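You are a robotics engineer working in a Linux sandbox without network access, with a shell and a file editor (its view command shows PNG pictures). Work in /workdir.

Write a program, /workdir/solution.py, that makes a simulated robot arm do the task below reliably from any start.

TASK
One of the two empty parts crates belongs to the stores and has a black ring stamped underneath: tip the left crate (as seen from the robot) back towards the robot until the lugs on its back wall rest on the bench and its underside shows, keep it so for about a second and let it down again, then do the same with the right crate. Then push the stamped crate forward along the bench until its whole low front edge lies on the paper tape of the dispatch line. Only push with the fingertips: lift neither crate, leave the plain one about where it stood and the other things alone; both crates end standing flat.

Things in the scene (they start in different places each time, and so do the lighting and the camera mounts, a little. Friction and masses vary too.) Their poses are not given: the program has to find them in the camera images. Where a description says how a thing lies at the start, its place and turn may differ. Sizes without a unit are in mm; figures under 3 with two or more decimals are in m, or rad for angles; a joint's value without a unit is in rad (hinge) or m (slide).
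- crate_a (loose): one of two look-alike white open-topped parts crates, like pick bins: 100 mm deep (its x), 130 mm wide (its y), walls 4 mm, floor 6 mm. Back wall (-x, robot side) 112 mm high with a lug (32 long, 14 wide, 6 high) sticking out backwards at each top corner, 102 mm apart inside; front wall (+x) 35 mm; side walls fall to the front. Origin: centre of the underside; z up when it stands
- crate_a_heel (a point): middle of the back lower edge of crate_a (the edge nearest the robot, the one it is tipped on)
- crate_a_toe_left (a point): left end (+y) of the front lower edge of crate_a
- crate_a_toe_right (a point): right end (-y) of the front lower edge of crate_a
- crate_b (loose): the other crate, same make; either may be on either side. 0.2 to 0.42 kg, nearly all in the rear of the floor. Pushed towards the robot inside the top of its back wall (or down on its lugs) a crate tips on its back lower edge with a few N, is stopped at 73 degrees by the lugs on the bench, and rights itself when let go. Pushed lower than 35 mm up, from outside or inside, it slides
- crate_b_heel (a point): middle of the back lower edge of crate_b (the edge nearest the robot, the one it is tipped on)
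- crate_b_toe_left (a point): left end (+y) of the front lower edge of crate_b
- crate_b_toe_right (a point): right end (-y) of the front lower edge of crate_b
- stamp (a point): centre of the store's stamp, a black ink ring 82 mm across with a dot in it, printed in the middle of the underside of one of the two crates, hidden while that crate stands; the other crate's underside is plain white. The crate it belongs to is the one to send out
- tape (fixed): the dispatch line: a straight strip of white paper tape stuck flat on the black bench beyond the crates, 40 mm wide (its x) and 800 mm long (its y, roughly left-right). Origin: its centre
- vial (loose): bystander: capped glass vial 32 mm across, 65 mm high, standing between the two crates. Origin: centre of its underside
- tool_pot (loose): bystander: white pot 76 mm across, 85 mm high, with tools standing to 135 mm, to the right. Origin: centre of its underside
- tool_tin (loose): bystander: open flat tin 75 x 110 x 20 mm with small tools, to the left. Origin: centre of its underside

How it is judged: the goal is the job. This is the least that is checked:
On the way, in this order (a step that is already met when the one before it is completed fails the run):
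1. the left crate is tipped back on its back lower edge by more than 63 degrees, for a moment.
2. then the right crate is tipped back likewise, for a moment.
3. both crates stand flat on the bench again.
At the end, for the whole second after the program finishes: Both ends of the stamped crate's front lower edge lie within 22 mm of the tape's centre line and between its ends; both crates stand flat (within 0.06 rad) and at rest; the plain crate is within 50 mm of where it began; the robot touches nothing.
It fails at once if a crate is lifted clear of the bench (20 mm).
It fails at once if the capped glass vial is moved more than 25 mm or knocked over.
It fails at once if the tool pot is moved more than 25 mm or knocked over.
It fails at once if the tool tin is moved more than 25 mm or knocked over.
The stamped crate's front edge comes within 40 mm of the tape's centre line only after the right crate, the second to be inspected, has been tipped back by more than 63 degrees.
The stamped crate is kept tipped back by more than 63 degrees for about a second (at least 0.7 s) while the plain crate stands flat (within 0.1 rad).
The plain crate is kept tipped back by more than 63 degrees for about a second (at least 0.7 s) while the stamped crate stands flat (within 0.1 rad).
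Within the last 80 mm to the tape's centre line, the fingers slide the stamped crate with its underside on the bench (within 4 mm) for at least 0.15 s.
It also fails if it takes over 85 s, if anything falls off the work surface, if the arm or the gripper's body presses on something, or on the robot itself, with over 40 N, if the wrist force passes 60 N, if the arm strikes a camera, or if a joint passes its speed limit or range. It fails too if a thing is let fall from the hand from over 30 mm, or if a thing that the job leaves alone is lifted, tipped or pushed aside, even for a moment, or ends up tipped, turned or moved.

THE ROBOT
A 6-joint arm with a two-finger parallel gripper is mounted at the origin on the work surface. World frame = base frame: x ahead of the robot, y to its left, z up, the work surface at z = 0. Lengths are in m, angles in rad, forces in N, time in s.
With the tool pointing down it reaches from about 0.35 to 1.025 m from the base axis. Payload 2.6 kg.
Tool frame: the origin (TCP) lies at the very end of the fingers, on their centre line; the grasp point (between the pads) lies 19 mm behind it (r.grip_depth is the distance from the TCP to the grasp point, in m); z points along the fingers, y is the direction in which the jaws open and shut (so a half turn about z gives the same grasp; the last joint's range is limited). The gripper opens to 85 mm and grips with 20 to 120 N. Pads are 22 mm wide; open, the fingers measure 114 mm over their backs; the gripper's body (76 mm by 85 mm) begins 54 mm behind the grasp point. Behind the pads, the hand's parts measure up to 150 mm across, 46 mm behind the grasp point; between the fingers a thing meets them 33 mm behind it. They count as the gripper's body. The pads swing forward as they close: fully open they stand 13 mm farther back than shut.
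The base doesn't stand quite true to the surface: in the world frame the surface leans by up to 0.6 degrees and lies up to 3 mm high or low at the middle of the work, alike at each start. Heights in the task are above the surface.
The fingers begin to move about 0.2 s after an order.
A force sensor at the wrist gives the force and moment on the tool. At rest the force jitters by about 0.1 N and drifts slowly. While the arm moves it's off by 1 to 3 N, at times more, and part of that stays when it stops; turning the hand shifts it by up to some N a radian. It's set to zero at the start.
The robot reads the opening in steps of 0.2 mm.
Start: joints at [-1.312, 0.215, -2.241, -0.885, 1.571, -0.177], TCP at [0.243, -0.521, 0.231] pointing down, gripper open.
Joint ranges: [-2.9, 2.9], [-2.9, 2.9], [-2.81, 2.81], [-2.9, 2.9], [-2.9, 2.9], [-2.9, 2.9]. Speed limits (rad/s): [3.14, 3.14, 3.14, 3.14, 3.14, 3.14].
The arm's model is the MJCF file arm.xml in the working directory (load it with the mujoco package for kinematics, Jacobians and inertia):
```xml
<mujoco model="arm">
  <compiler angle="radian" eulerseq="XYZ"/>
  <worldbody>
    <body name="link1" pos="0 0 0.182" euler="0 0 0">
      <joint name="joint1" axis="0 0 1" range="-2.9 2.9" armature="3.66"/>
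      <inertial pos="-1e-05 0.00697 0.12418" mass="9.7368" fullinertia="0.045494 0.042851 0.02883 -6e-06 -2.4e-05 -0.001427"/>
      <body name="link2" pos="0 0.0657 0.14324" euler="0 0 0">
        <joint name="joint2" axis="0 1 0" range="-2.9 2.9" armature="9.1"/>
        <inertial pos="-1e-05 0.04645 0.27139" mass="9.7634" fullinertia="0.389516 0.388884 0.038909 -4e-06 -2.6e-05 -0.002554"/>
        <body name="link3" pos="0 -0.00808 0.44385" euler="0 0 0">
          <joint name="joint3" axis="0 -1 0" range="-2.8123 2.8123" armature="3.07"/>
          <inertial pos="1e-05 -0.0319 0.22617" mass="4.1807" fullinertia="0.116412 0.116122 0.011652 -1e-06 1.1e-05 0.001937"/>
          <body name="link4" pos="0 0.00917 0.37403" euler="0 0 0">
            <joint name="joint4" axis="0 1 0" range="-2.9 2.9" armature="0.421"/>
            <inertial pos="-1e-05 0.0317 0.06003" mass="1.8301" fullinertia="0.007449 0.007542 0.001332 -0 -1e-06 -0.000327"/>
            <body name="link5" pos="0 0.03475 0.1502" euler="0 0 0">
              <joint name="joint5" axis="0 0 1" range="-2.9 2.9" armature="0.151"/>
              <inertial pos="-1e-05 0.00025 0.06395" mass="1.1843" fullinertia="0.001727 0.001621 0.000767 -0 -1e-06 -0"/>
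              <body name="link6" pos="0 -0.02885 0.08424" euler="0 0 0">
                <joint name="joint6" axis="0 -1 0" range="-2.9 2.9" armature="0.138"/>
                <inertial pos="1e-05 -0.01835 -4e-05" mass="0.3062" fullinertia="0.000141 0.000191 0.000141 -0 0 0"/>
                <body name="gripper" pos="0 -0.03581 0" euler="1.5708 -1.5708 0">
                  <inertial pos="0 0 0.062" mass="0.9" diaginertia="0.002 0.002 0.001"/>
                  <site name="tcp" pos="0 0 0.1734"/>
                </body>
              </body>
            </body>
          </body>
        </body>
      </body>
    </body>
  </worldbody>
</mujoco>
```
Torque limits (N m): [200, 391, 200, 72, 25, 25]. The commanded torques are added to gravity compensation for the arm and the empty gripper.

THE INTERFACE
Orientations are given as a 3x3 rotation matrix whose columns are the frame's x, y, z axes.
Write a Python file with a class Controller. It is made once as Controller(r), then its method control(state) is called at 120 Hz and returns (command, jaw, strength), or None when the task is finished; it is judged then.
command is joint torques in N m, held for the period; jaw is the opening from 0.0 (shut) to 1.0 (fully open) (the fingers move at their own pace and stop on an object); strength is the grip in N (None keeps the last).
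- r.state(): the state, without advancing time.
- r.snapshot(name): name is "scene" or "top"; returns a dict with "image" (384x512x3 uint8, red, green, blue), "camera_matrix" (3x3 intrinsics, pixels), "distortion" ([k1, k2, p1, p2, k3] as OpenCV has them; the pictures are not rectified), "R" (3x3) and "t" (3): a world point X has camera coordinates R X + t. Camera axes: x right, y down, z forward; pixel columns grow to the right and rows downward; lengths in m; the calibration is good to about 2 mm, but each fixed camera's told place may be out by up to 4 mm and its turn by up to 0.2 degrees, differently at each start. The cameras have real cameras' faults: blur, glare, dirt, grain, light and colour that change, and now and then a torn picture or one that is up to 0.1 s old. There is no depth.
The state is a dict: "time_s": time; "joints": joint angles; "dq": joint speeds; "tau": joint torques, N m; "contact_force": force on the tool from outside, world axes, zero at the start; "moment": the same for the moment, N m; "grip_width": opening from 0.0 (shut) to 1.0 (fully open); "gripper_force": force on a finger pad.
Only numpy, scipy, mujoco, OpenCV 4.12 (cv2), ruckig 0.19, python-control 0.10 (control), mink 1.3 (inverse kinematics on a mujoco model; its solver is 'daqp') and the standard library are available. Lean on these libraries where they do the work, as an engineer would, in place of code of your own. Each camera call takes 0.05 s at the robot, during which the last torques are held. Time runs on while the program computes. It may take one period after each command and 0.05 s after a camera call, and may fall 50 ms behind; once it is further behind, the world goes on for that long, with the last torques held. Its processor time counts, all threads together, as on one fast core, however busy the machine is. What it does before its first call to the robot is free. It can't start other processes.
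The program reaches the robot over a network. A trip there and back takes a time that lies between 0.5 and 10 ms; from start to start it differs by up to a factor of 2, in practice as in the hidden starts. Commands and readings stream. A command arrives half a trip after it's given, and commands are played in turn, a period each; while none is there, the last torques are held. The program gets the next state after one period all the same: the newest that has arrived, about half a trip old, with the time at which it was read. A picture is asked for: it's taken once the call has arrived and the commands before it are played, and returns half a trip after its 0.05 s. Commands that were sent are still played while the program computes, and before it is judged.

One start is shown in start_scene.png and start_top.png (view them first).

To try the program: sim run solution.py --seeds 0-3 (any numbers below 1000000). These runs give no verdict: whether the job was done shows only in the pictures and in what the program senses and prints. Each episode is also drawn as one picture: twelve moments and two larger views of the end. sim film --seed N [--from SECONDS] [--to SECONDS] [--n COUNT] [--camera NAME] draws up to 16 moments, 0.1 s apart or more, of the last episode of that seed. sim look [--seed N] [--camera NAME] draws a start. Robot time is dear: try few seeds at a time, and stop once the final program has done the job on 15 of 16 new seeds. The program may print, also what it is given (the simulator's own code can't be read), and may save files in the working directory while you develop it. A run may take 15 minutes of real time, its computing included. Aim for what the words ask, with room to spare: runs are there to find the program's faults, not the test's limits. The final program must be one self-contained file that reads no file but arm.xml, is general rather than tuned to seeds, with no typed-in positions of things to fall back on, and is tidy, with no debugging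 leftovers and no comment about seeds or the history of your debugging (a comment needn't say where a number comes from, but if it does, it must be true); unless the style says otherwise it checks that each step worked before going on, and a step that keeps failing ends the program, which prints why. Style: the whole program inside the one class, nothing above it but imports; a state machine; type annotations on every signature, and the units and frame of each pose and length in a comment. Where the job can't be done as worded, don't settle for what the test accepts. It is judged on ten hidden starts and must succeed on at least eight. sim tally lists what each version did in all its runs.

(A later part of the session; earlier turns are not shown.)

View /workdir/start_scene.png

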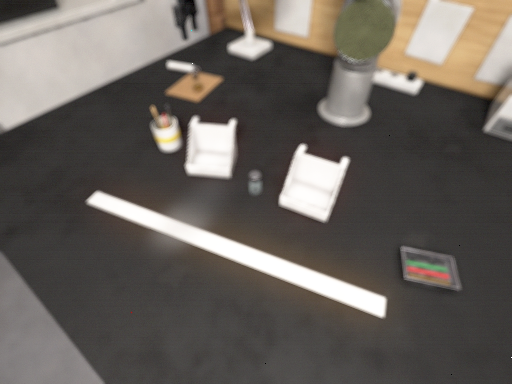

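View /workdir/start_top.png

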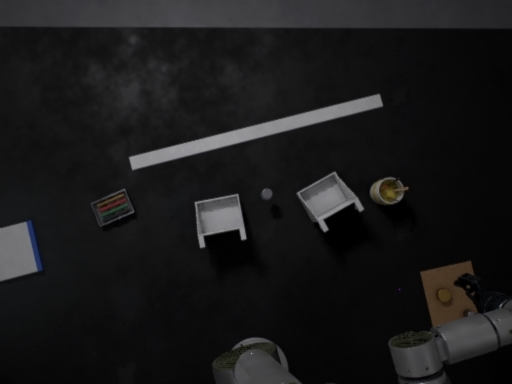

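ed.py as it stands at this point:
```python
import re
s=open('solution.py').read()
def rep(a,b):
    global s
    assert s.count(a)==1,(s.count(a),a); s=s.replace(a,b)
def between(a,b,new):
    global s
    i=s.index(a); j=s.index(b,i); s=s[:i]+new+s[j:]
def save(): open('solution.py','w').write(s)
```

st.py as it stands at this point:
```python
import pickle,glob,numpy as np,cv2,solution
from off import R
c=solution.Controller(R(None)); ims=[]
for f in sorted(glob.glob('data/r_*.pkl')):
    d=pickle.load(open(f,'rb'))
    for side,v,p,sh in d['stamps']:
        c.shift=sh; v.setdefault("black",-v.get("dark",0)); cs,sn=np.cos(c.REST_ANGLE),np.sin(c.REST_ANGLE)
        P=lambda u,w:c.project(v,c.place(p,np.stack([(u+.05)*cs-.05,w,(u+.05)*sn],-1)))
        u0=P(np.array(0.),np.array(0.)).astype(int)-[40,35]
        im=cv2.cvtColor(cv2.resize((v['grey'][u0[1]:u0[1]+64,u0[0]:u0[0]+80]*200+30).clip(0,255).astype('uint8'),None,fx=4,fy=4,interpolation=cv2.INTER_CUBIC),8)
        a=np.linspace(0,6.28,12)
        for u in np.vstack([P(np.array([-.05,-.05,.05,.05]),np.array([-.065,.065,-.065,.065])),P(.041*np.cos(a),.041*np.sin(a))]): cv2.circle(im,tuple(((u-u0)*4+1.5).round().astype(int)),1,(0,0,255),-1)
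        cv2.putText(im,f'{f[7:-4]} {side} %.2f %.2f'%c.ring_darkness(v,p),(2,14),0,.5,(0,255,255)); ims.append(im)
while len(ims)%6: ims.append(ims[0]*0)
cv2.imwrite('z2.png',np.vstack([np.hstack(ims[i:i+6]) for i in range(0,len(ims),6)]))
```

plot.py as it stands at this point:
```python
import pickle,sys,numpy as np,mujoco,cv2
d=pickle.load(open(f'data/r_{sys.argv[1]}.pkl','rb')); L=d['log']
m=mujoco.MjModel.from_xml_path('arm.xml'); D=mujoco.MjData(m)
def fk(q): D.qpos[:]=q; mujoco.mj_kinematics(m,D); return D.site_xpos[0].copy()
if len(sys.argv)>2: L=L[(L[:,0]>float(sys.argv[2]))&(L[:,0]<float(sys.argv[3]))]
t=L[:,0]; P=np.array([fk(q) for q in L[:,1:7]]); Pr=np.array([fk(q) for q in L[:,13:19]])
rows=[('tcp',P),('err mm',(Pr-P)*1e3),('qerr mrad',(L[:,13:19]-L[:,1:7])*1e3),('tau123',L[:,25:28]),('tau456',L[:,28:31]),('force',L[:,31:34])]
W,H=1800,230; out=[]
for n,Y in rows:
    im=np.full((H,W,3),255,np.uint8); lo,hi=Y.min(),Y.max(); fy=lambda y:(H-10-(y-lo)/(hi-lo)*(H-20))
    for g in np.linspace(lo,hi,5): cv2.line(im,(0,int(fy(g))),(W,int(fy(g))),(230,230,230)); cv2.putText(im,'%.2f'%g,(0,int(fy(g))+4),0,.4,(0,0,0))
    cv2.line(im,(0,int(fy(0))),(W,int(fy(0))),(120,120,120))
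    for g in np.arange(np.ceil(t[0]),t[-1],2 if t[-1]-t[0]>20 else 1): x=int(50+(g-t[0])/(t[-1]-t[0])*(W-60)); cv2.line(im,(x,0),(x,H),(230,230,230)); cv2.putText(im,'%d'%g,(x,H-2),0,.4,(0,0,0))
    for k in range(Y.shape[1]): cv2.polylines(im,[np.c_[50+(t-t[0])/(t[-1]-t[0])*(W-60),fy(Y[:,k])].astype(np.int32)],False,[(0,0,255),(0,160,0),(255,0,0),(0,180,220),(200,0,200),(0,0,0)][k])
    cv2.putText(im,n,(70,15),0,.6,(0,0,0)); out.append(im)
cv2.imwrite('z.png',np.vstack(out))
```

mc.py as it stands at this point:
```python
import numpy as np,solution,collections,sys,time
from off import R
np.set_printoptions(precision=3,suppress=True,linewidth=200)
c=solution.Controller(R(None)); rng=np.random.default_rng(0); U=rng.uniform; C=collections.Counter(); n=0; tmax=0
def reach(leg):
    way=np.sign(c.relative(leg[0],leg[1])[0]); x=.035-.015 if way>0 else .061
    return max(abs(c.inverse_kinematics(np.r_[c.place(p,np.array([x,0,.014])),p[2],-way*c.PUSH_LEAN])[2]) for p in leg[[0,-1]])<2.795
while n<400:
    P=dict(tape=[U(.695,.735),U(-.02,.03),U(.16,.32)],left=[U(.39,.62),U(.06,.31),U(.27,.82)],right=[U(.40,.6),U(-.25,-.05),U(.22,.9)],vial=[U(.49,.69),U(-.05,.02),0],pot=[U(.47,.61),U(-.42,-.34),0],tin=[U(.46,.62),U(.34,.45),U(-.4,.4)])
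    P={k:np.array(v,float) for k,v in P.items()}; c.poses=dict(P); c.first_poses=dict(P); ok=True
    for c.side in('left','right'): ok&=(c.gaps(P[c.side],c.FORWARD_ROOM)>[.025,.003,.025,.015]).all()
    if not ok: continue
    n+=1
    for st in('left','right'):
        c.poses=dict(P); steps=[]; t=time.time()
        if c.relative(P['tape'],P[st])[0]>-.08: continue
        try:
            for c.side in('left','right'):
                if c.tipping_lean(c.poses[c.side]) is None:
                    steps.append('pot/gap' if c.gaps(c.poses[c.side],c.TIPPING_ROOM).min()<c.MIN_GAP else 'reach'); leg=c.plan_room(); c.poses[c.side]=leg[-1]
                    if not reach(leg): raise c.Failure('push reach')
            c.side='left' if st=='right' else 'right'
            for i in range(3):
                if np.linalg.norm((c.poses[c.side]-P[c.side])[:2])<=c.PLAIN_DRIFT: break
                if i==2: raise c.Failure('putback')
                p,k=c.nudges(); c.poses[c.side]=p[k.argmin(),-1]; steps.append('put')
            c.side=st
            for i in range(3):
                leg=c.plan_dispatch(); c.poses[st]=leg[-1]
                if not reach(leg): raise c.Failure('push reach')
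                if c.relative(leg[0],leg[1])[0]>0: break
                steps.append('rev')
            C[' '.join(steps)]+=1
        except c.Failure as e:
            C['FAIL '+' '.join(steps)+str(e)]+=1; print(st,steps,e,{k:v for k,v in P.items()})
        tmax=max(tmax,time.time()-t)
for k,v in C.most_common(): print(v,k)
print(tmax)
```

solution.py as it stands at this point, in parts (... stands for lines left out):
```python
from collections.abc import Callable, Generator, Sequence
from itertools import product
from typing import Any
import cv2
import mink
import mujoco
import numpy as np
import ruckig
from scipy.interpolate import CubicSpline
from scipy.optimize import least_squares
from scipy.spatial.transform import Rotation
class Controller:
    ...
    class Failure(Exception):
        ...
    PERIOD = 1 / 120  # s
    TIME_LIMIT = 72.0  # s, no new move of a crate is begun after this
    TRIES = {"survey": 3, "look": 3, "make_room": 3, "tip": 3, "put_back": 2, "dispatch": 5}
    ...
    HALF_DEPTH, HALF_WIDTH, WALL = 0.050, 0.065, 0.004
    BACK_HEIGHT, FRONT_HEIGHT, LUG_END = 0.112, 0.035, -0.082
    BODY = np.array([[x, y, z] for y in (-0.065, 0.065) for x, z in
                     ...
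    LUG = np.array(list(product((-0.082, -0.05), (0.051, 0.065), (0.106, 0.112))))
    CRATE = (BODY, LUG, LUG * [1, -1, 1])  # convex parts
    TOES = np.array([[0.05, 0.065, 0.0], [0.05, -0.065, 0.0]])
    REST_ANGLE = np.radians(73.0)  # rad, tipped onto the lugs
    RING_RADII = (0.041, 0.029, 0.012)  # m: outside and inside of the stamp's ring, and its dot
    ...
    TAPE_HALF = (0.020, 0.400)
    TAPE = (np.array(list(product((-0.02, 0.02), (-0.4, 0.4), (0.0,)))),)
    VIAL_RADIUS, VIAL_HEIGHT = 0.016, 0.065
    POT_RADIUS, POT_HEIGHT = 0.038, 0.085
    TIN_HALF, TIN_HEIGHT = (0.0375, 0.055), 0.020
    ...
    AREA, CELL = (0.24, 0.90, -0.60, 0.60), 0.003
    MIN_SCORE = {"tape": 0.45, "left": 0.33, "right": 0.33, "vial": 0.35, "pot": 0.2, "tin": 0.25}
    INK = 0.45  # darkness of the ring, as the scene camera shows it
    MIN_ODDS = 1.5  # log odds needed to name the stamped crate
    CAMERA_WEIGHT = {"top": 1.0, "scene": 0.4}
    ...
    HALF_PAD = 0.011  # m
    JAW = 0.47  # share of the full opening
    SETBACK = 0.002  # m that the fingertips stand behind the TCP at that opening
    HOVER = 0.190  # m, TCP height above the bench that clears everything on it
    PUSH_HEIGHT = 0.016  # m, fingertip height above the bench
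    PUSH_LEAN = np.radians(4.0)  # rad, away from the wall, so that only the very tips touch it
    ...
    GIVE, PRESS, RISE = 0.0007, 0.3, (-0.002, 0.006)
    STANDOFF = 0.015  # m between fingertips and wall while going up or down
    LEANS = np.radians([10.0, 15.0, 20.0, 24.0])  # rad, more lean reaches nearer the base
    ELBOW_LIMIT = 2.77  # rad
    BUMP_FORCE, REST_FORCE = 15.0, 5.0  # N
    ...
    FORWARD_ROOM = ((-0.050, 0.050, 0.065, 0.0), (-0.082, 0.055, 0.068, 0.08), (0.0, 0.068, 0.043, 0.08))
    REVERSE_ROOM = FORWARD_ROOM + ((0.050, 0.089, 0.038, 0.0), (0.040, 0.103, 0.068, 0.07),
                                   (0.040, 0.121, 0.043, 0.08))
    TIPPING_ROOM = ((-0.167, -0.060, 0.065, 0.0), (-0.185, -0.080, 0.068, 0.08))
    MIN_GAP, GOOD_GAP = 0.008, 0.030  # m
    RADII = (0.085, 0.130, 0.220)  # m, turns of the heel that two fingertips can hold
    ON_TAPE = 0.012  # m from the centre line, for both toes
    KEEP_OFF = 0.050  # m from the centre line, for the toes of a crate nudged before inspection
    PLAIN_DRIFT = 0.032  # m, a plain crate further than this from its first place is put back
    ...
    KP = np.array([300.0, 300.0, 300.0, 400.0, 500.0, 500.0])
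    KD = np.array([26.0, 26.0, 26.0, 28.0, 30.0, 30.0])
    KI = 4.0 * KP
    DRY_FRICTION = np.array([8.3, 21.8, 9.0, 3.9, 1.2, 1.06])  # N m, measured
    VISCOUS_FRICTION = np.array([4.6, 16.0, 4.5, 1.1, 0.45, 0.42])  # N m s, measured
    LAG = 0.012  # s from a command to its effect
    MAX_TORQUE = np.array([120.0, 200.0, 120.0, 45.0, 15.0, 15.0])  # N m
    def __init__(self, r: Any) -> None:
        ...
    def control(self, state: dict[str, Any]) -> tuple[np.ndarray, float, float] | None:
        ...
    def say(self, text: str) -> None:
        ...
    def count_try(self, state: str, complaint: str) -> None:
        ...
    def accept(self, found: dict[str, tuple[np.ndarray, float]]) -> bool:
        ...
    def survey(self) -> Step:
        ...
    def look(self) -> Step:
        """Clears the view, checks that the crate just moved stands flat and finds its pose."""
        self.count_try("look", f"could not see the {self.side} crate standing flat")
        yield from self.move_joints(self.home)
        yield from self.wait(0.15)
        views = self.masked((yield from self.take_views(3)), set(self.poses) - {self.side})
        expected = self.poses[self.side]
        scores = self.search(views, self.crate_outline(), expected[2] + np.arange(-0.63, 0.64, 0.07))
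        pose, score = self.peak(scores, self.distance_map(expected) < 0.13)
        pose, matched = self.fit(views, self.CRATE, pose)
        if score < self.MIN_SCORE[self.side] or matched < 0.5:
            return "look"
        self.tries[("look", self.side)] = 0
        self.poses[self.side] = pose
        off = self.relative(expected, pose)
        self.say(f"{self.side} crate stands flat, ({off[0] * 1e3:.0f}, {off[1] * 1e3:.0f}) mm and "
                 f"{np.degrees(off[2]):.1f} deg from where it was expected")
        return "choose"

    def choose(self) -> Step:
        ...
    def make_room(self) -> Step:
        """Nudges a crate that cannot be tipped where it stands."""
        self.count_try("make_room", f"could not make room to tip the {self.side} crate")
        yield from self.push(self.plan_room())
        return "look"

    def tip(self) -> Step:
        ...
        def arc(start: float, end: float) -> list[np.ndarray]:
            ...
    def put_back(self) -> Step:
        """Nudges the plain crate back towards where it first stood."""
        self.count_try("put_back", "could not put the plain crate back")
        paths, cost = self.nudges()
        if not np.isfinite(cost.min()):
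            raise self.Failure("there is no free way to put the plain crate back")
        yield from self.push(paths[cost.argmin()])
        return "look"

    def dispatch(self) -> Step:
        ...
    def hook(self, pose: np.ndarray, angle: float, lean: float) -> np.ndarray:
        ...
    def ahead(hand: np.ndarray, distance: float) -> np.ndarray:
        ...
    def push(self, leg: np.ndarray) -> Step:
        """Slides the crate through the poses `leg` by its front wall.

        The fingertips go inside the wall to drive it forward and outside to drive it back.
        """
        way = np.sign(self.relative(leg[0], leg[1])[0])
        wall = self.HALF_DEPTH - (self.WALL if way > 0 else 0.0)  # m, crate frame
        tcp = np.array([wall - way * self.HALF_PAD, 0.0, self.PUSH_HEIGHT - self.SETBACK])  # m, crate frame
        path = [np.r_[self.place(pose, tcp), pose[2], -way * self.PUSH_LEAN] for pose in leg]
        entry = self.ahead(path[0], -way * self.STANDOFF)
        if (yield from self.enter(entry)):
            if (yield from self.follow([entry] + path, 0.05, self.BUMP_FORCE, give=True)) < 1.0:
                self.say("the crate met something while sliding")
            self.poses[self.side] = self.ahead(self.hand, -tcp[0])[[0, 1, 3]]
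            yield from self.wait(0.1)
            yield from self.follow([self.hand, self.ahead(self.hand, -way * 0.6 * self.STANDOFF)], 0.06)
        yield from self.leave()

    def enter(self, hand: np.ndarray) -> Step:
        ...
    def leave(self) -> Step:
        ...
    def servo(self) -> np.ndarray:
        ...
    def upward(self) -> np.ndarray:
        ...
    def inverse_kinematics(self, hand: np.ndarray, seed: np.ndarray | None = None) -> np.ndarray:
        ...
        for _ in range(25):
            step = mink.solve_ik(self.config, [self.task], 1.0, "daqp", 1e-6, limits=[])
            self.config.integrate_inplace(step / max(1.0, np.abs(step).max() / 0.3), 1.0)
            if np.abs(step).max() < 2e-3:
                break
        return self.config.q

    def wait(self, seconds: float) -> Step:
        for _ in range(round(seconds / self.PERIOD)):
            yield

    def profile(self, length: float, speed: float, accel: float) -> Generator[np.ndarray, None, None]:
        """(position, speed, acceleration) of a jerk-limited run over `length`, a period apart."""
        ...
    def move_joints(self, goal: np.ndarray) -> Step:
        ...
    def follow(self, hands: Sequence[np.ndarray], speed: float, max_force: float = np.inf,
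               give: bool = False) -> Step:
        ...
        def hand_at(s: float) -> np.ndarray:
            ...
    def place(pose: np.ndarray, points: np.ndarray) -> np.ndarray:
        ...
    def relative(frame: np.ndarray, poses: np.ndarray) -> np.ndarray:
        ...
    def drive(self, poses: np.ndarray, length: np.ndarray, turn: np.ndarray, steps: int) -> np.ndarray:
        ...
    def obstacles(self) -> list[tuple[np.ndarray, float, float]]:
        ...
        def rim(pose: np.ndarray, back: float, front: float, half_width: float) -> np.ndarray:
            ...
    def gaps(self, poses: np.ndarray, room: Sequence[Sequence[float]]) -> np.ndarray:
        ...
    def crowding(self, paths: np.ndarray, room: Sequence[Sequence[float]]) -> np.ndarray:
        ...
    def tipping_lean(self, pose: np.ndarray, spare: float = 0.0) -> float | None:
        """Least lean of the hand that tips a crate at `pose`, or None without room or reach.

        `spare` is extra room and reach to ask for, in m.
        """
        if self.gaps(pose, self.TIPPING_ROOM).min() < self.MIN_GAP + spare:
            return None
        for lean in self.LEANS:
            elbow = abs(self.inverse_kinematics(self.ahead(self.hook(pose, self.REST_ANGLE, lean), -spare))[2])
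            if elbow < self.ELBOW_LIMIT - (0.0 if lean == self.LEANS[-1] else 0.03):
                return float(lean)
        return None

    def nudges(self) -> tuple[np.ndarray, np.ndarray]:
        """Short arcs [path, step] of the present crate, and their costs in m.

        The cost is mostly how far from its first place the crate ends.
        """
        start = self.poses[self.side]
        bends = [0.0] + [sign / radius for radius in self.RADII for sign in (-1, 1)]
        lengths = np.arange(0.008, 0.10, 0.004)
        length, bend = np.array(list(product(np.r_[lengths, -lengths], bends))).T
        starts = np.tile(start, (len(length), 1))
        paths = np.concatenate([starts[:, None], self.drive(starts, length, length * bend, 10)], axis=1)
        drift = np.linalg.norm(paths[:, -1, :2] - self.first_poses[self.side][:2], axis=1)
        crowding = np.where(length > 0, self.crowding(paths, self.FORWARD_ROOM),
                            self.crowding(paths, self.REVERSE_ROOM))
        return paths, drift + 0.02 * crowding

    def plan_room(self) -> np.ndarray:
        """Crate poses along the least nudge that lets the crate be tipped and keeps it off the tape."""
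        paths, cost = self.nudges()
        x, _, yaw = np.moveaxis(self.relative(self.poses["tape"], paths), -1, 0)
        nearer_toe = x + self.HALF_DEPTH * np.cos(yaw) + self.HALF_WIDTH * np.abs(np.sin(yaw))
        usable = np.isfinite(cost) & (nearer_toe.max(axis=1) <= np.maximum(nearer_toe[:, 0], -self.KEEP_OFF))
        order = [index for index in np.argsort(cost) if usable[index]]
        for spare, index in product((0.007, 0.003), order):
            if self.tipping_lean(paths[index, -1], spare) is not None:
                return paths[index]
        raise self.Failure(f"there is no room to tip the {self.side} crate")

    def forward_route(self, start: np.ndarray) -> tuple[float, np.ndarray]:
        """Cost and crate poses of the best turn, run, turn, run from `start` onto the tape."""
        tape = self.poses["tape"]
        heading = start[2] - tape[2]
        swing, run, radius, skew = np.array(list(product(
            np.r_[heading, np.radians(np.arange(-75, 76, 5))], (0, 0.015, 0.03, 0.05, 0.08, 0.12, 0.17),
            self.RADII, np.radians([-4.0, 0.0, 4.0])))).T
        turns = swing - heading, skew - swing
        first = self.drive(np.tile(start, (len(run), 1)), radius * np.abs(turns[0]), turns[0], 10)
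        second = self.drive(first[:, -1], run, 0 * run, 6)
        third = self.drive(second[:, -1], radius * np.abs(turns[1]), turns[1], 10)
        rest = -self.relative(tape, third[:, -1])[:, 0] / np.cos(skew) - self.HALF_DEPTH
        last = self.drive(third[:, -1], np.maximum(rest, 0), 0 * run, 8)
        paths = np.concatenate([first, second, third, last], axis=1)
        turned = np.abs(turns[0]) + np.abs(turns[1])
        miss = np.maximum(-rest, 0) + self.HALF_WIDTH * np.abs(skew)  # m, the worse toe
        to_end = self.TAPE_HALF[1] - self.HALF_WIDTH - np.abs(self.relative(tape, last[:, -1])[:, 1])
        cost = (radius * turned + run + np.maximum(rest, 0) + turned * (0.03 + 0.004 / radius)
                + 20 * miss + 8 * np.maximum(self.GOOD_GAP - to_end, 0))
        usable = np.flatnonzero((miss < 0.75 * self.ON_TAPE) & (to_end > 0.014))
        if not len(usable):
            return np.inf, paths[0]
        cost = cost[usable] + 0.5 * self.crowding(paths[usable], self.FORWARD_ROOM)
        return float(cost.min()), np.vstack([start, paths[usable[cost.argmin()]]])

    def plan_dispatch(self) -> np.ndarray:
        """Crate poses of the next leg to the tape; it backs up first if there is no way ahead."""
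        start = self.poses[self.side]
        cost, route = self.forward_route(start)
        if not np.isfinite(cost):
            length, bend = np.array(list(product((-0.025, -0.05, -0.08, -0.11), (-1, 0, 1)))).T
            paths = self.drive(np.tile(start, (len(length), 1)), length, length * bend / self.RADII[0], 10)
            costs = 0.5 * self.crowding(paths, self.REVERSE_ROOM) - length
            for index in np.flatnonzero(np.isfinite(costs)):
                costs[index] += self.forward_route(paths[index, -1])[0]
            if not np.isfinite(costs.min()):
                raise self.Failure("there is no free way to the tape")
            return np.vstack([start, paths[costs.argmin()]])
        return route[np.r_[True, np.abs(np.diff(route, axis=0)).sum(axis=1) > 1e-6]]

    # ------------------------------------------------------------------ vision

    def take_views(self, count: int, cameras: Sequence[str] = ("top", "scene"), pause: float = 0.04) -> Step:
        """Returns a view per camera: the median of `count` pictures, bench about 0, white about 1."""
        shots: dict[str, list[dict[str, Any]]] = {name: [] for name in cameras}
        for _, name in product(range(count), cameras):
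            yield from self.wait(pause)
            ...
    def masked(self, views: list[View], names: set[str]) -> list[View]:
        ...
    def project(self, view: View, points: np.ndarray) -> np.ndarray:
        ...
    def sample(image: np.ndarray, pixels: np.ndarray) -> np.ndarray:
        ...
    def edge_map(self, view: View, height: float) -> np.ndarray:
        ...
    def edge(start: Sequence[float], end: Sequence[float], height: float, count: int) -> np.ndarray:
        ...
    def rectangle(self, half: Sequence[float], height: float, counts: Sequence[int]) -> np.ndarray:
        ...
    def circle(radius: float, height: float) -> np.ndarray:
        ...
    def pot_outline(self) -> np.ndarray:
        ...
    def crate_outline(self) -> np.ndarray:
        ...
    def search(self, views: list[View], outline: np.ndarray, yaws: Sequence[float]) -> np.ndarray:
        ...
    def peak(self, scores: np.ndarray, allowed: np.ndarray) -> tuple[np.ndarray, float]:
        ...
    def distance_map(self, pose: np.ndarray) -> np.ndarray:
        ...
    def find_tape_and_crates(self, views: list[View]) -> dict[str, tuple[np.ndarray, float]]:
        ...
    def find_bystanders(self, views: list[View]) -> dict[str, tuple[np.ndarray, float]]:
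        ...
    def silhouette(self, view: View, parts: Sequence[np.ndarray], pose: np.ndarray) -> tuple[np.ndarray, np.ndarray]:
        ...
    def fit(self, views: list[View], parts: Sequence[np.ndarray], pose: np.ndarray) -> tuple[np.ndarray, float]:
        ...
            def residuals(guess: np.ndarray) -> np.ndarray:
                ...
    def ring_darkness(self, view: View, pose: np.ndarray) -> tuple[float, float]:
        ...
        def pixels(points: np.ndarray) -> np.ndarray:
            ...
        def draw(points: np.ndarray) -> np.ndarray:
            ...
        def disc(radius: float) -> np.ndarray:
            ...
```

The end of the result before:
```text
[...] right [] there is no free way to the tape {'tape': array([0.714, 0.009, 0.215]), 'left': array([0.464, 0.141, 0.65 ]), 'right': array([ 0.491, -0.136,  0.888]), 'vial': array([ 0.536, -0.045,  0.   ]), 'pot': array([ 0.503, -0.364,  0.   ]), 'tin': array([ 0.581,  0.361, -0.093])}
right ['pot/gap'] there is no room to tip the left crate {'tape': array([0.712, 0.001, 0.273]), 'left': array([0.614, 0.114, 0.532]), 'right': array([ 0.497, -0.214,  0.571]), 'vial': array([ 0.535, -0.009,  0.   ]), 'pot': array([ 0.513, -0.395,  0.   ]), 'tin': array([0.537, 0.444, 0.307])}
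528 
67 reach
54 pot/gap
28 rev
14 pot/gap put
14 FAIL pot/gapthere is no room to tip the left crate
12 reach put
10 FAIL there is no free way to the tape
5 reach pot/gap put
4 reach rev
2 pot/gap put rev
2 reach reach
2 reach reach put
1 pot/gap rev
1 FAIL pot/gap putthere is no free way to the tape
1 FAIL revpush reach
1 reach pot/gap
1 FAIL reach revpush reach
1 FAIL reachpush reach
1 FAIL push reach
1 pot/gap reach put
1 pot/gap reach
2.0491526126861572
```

```bash
cd /workdir; cat > e5.py <<'E'
from ed import *
between('    def nudges','    def forward_route','''    def nudges(self, start: np.ndarray, pitch: float, radii: Sequence[float]) -> tuple[np.ndarray, np.ndarray]:
        """Short free arcs [path, step] from `start`, forward and back, `pitch` m apart in length.

        They come with their crowding, and those that end nearest the crate's first place come first.
        """
        bends = [0.0] + [sign / radius for radius in radii for sign in (-1, 1)]
        lengths = np.arange(max(pitch, 0.008), 0.115, pitch)
        length, bend = np.array(list(product(np.r_[lengths, -lengths], bends))).T
        starts = np.tile(start, (len(length), 1))
        paths = np.concatenate([starts[:, None], self.drive(starts, length, length * bend, 12)], axis=1)
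        crowding = np.r_[self.crowding(paths[length > 0], self.FORWARD_ROOM),
                         self.crowding(paths[length < 0], self.REVERSE_ROOM)]
        drift = np.linalg.norm(paths[:, -1, :2] - self.first_poses[self.side][:2], axis=1)
        order = np.argsort(drift + 0.02 * crowding)[:np.isfinite(crowding).sum()]
        return paths[order], crowding[order]

    def off_tape(self, paths: np.ndarray) -> np.ndarray:
        """Those paths that keep the toes off the tape, or at least no nearer to it than at first."""
        poses = np.concatenate([np.broadcast_to(self.first_poses[self.side], (len(paths), 1, 3)), paths], axis=1)
        x, _, yaw = np.moveaxis(self.relative(self.poses["tape"], poses), -1, 0)
        nearer_toe = x + self.HALF_DEPTH * np.cos(yaw) + self.HALF_WIDTH * np.abs(np.sin(yaw))
        return paths[nearer_toe[:, 2:].max(axis=1) <= np.maximum(nearer_toe[:, 0], -self.KEEP_OFF)]

    def nudge_to_tip(self, start: np.ndarray, spare: float) -> np.ndarray | None:
        """Crate poses along the least nudge from `start` that lets the crate be tipped, if any does."""
        paths = self.off_tape(self.nudges(start, 0.004, self.RADII)[0])
        roomy = self.gaps(paths[:, -1], self.TIPPING_ROOM).min(axis=1) > self.MIN_GAP + spare
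        return next((path for path in paths[roomy] if self.tipping_lean(path[-1], spare) is not None), None)

    def plan_room(self) -> np.ndarray:
        """Crate poses along the nudge that makes room to tip it, or the first of two that do."""
        start = self.poses[self.side]
        for spare in (0.007, 0.003):
            path = self.nudge_to_tip(start, spare)
            if path is not None:
                return path
        for path in self.off_tape(self.nudges(start, 0.01, self.RADII[:1])[0]):
            if self.nudge_to_tip(path[-1], 0.007) is not None:
                return path
        raise self.Failure(f"there is no room to tip the {self.side} crate")

''')
between('        paths, cost = self.nudges()','        return "look"','''        paths, _ = self.nudges(self.poses[self.side], 0.004, self.RADII)
        if not len(paths):
            raise self.Failure("there is no free way to put the plain crate back")
        yield from self.push(paths[0])
''')
between('        if not np.isfinite(cost):\n            length, bend','    # ------------------------------------------------------------------ vision','''        if np.isfinite(cost):
            return route[np.r_[True, np.abs(np.diff(route, axis=0)).sum(axis=1) > 1e-6]]
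        paths, crowding = self.nudges(start, 0.018, self.RADII[:1])
        costs = [0.5 * crowded + np.linalg.norm(path[-1, :2] - start[:2]) + self.forward_route(path[-1])[0]
                 if self.relative(start, path[1])[0] < 0 else np.inf for path, crowded in zip(paths, crowding)]
        if not np.isfinite(costs).any():
            raise self.Failure("there is no free way to the tape")
        return paths[np.argmin(costs)]

''')
rep('''        path = [np.r_[self.place(pose, tcp), pose[2], -way * self.PUSH_LEAN] for pose in leg]
        entry = self.ahead(path[0], -way * self.STANDOFF)
''','''        for lean in (-way * self.PUSH_LEAN, self.PUSH_LEAN, self.LEANS[0]):
            path = [np.r_[self.place(pose, tcp), pose[2], lean] for pose in leg]
            entry = self.ahead(path[0], -way * self.STANDOFF)
            if min(self.elbow_room(entry), self.elbow_room(path[-1])) > 0:
                break
''')
between('            elbow = abs(','                return float(lean)','''            hand = self.ahead(self.hook(pose, self.REST_ANGLE, lean), -spare)
            if self.elbow_room(hand) > (0.0 if lean == self.LEANS[-1] else 0.03):
''')
rep('''    def wait(self''','''    def elbow_room(self, hand: np.ndarray) -> float:
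        """How much further in rad the elbow may fold at a hand pose; it limits reach near the base."""
        return self.ELBOW_LIMIT - abs(self.inverse_kinematics(hand)[2])

    def wait(self''')
save()
E
python e5.py
python - <<'E'
s=open('mc.py').read()
s=s.replace("-way*c.PUSH_LEAN","c.LEANS[0]").replace("p,k=c.nudges(); c.poses[c.side]=p[k.argmin(),-1]","c.poses[c.side]=c.nudges(c.poses[c.side],.004,c.RADII)[0][0,-1]")
s=s.replace("                if c.tipping_lean(c.poses[c.side]) is None:","                while c.tipping_lean(c.poses[c.side]) is None and len(steps)<6:").replace("; print(st,steps,e,{k:v for k,v in P.items()})","")
open('mc.py','w').write(s)
E
python mc.py > mc.out 2>&1 &
cat solution.py devtail.py > dev.py; sim run dev.py --seeds 3,4,7,11; wait; cat mc.out; python st.py
```

View /workdir/z2.png

```text
seed 3: ran (46.73 s, 1.39 s of it while the program computed)
  peaks (forces smoothed over 0.04 s; joint_speed as a share of its limit): {'wrist_N': 9.56, 'joint_speed': 0.48}
  printed:
    [  1.3 s] found tape [ 0.699 -0.01   0.257], right [ 0.585 -0.235  0.324], left [0.542 0.274 0.652], vial [ 0.579 -0.012  0.   ], pot [ 0.504 -0.36   0.   ], tin [0.474 0.444 0.05 ]
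    [  8.9 s] left crate rested on its lugs at 74 deg, ring darkness -0.06 +- 0.09
    [ 14.8 s] left crate stands flat, (-1, -0) mm and -0.6 deg from where it was expected
    [ 23.6 s] right crate stands flat, (1, 1) mm and 0.3 deg from where it was expected
    [ 30.5 s] right crate rested on its lugs at 76 deg, ring darkness 0.27 +- 0.16
    [ 35.9 s] right crate stands flat, (-1, 0) mm and 0.4 deg from where it was expected
    [ 45.2 s] right crate stands flat, (0, -1) mm and 0.6 deg from where it was expected
    [ 45.4 s] done: the right crate's toes are [-0.  1.] mm from the tape's centre line
    saved 542_274
seed 4: ran (40.86 s, 1.2 s of it while the program computed)
  peaks (forces smoothed over 0.04 s; joint_speed as a share of its limit): {'wrist_N': 11.45, 'joint_speed': 0.48}
  printed:
    [  1.4 s] found tape [0.728 0.002 0.178], right [ 0.469 -0.167  0.473], left [0.52  0.097 0.524], vial [ 0.609 -0.03   0.   ], pot [ 0.594 -0.387  0.   ], tin [ 0.501  0.399 -0.45 ]
    [  8.9 s] left crate rested on its lugs at 74 deg, ring darkness -0.08 +- 0.07
    [ 14.7 s] left crate stands flat, (-0, 0) mm and 0.0 deg from where it was expected
    [ 21.5 s] right crate rested on its lugs at 75 deg, ring darkness 0.63 +- 0.15
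    [ 26.9 s] right crate stands flat, (-0, -0) mm and -0.2 deg from where it was expected
    [ 39.4 s] right crate stands flat, (-6, -1) mm and -0.2 deg from where it was expected
    [ 39.5 s] done: the right crate's toes are [-6. -6.] mm from the tape's centre line
    saved 520_97
seed 7: ran (39.65 s, 1.18 s of it while the program computed)
  peaks (forces smoothed over 0.04 s; joint_speed as a share of its limit): {'wrist_N': 11.22, 'joint_speed': 0.48}
  printed:
    [  1.3 s] found tape [0.719 0.016 0.205], right [ 0.539 -0.179  0.659], left [0.442 0.167 0.36 ], vial [0.558 0.018 0.   ], pot [ 0.606 -0.396  0.   ], tin [ 0.507  0.381 -0.15 ]
    [  8.7 s] left crate rested on its lugs at 74 deg, ring darkness -0.03 +- 0.02
    [ 14.5 s] left crate stands flat, (-1, 0) mm and 0.4 deg from where it was expected
    [ 21.4 s] right crate rested on its lugs at 76 deg, ring darkness 0.56 +- 0.04
    [ 26.9 s] right crate stands flat, (-1, 0) mm and 0.5 deg from where it was expected
    [ 38.2 s] right crate stands flat, (-3, -1) mm and 0.7 deg from where it was expected
    [ 38.4 s] done: the right crate's toes are [-3. -2.] mm from the tape's centre line
    saved 442_167
seed 11: ran (43.45 s, 0.99 s of it while the program computed)
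  peaks (forces smoothed over 0.04 s; joint_speed as a share of its limit): {'wrist_N': 13.92, 'joint_speed': 0.48}
  printed:
    [  1.4 s] found tape [0.696 0.    0.175], right [ 0.456 -0.128  0.543], left [0.4   0.301 0.698], vial [ 0.555 -0.03   0.   ], pot [ 0.504 -0.417  0.   ], tin [ 0.567  0.396 -0.15 ]
    [  9.0 s] left crate rested on its lugs at 74 deg, ring darkness -0.87 +- 0.61
    [ 15.0 s] left crate stands flat, (-7, -0) mm and 0.6 deg from where it was expected
    [ 21.9 s] right crate rested on its lugs at 75 deg, ring darkness 0.07 +- 0.08
    [ 27.4 s] right crate stands flat, (0, -0) mm and 0.0 deg from where it was expected
    [ 42.0 s] left crate stands flat, (-5, 2) mm and 0.1 deg from where it was expected
    [ 42.1 s] done: the left crate's toes are [-5. -5.] mm from the tape's centre line
    saved 400_301
seed 3 drawn, picture: /workdir/pics/film_19_3.png
seed 4 drawn, picture: /workdir/pics/film_19_4.png
seed 7 drawn, picture: /workdir/pics/film_19_7.png
seed 11 drawn, picture: /workdir/pics/film_19_11.png
4 run
528 
67 reach
54 pot/gap
25 FAIL there is no free way to the tape
15 rev
14 pot/gap put
12 reach put
5 reach rev
5 reach pot/gap put
4 pot/gap pot/gap put
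4 FAIL pot/gapthere is no room to tip the left crate
2 pot/gap put rev
2 pot/gap pot/gap rev
2 pot/gap pot/gap pot/gap put
2 reach reach
2 reach reach put
1 pot/gap rev
1 FAIL pot/gap putthere is no free way to the tape
1 reach pot/gap
1 pot/gap pot/gap pot/gap rev
1 FAIL reachthere is no free way to the tape
1 pot/gap pot/gap pot/gap put rev
1 pot/gap reach put
1 pot/gap reach
3.1010334491729736
```

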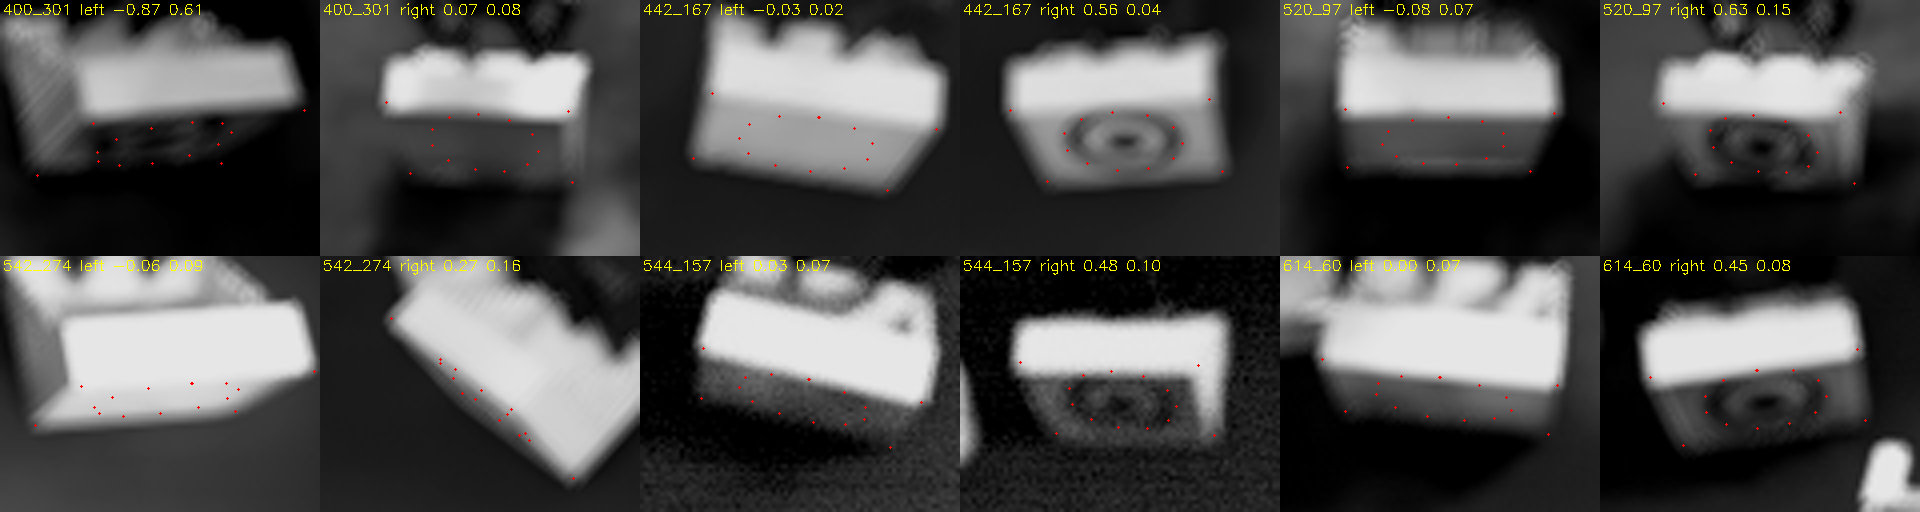

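```bash
cd /workdir; python plot.py 400_301 3 13; sim film --seed 11 --from 5 --to 11.5 --n 8
```

View /workdir/z.png

View /workdir/pics/film_19_11.png

```text
picture: /workdir/pics/part_2_11.png
```

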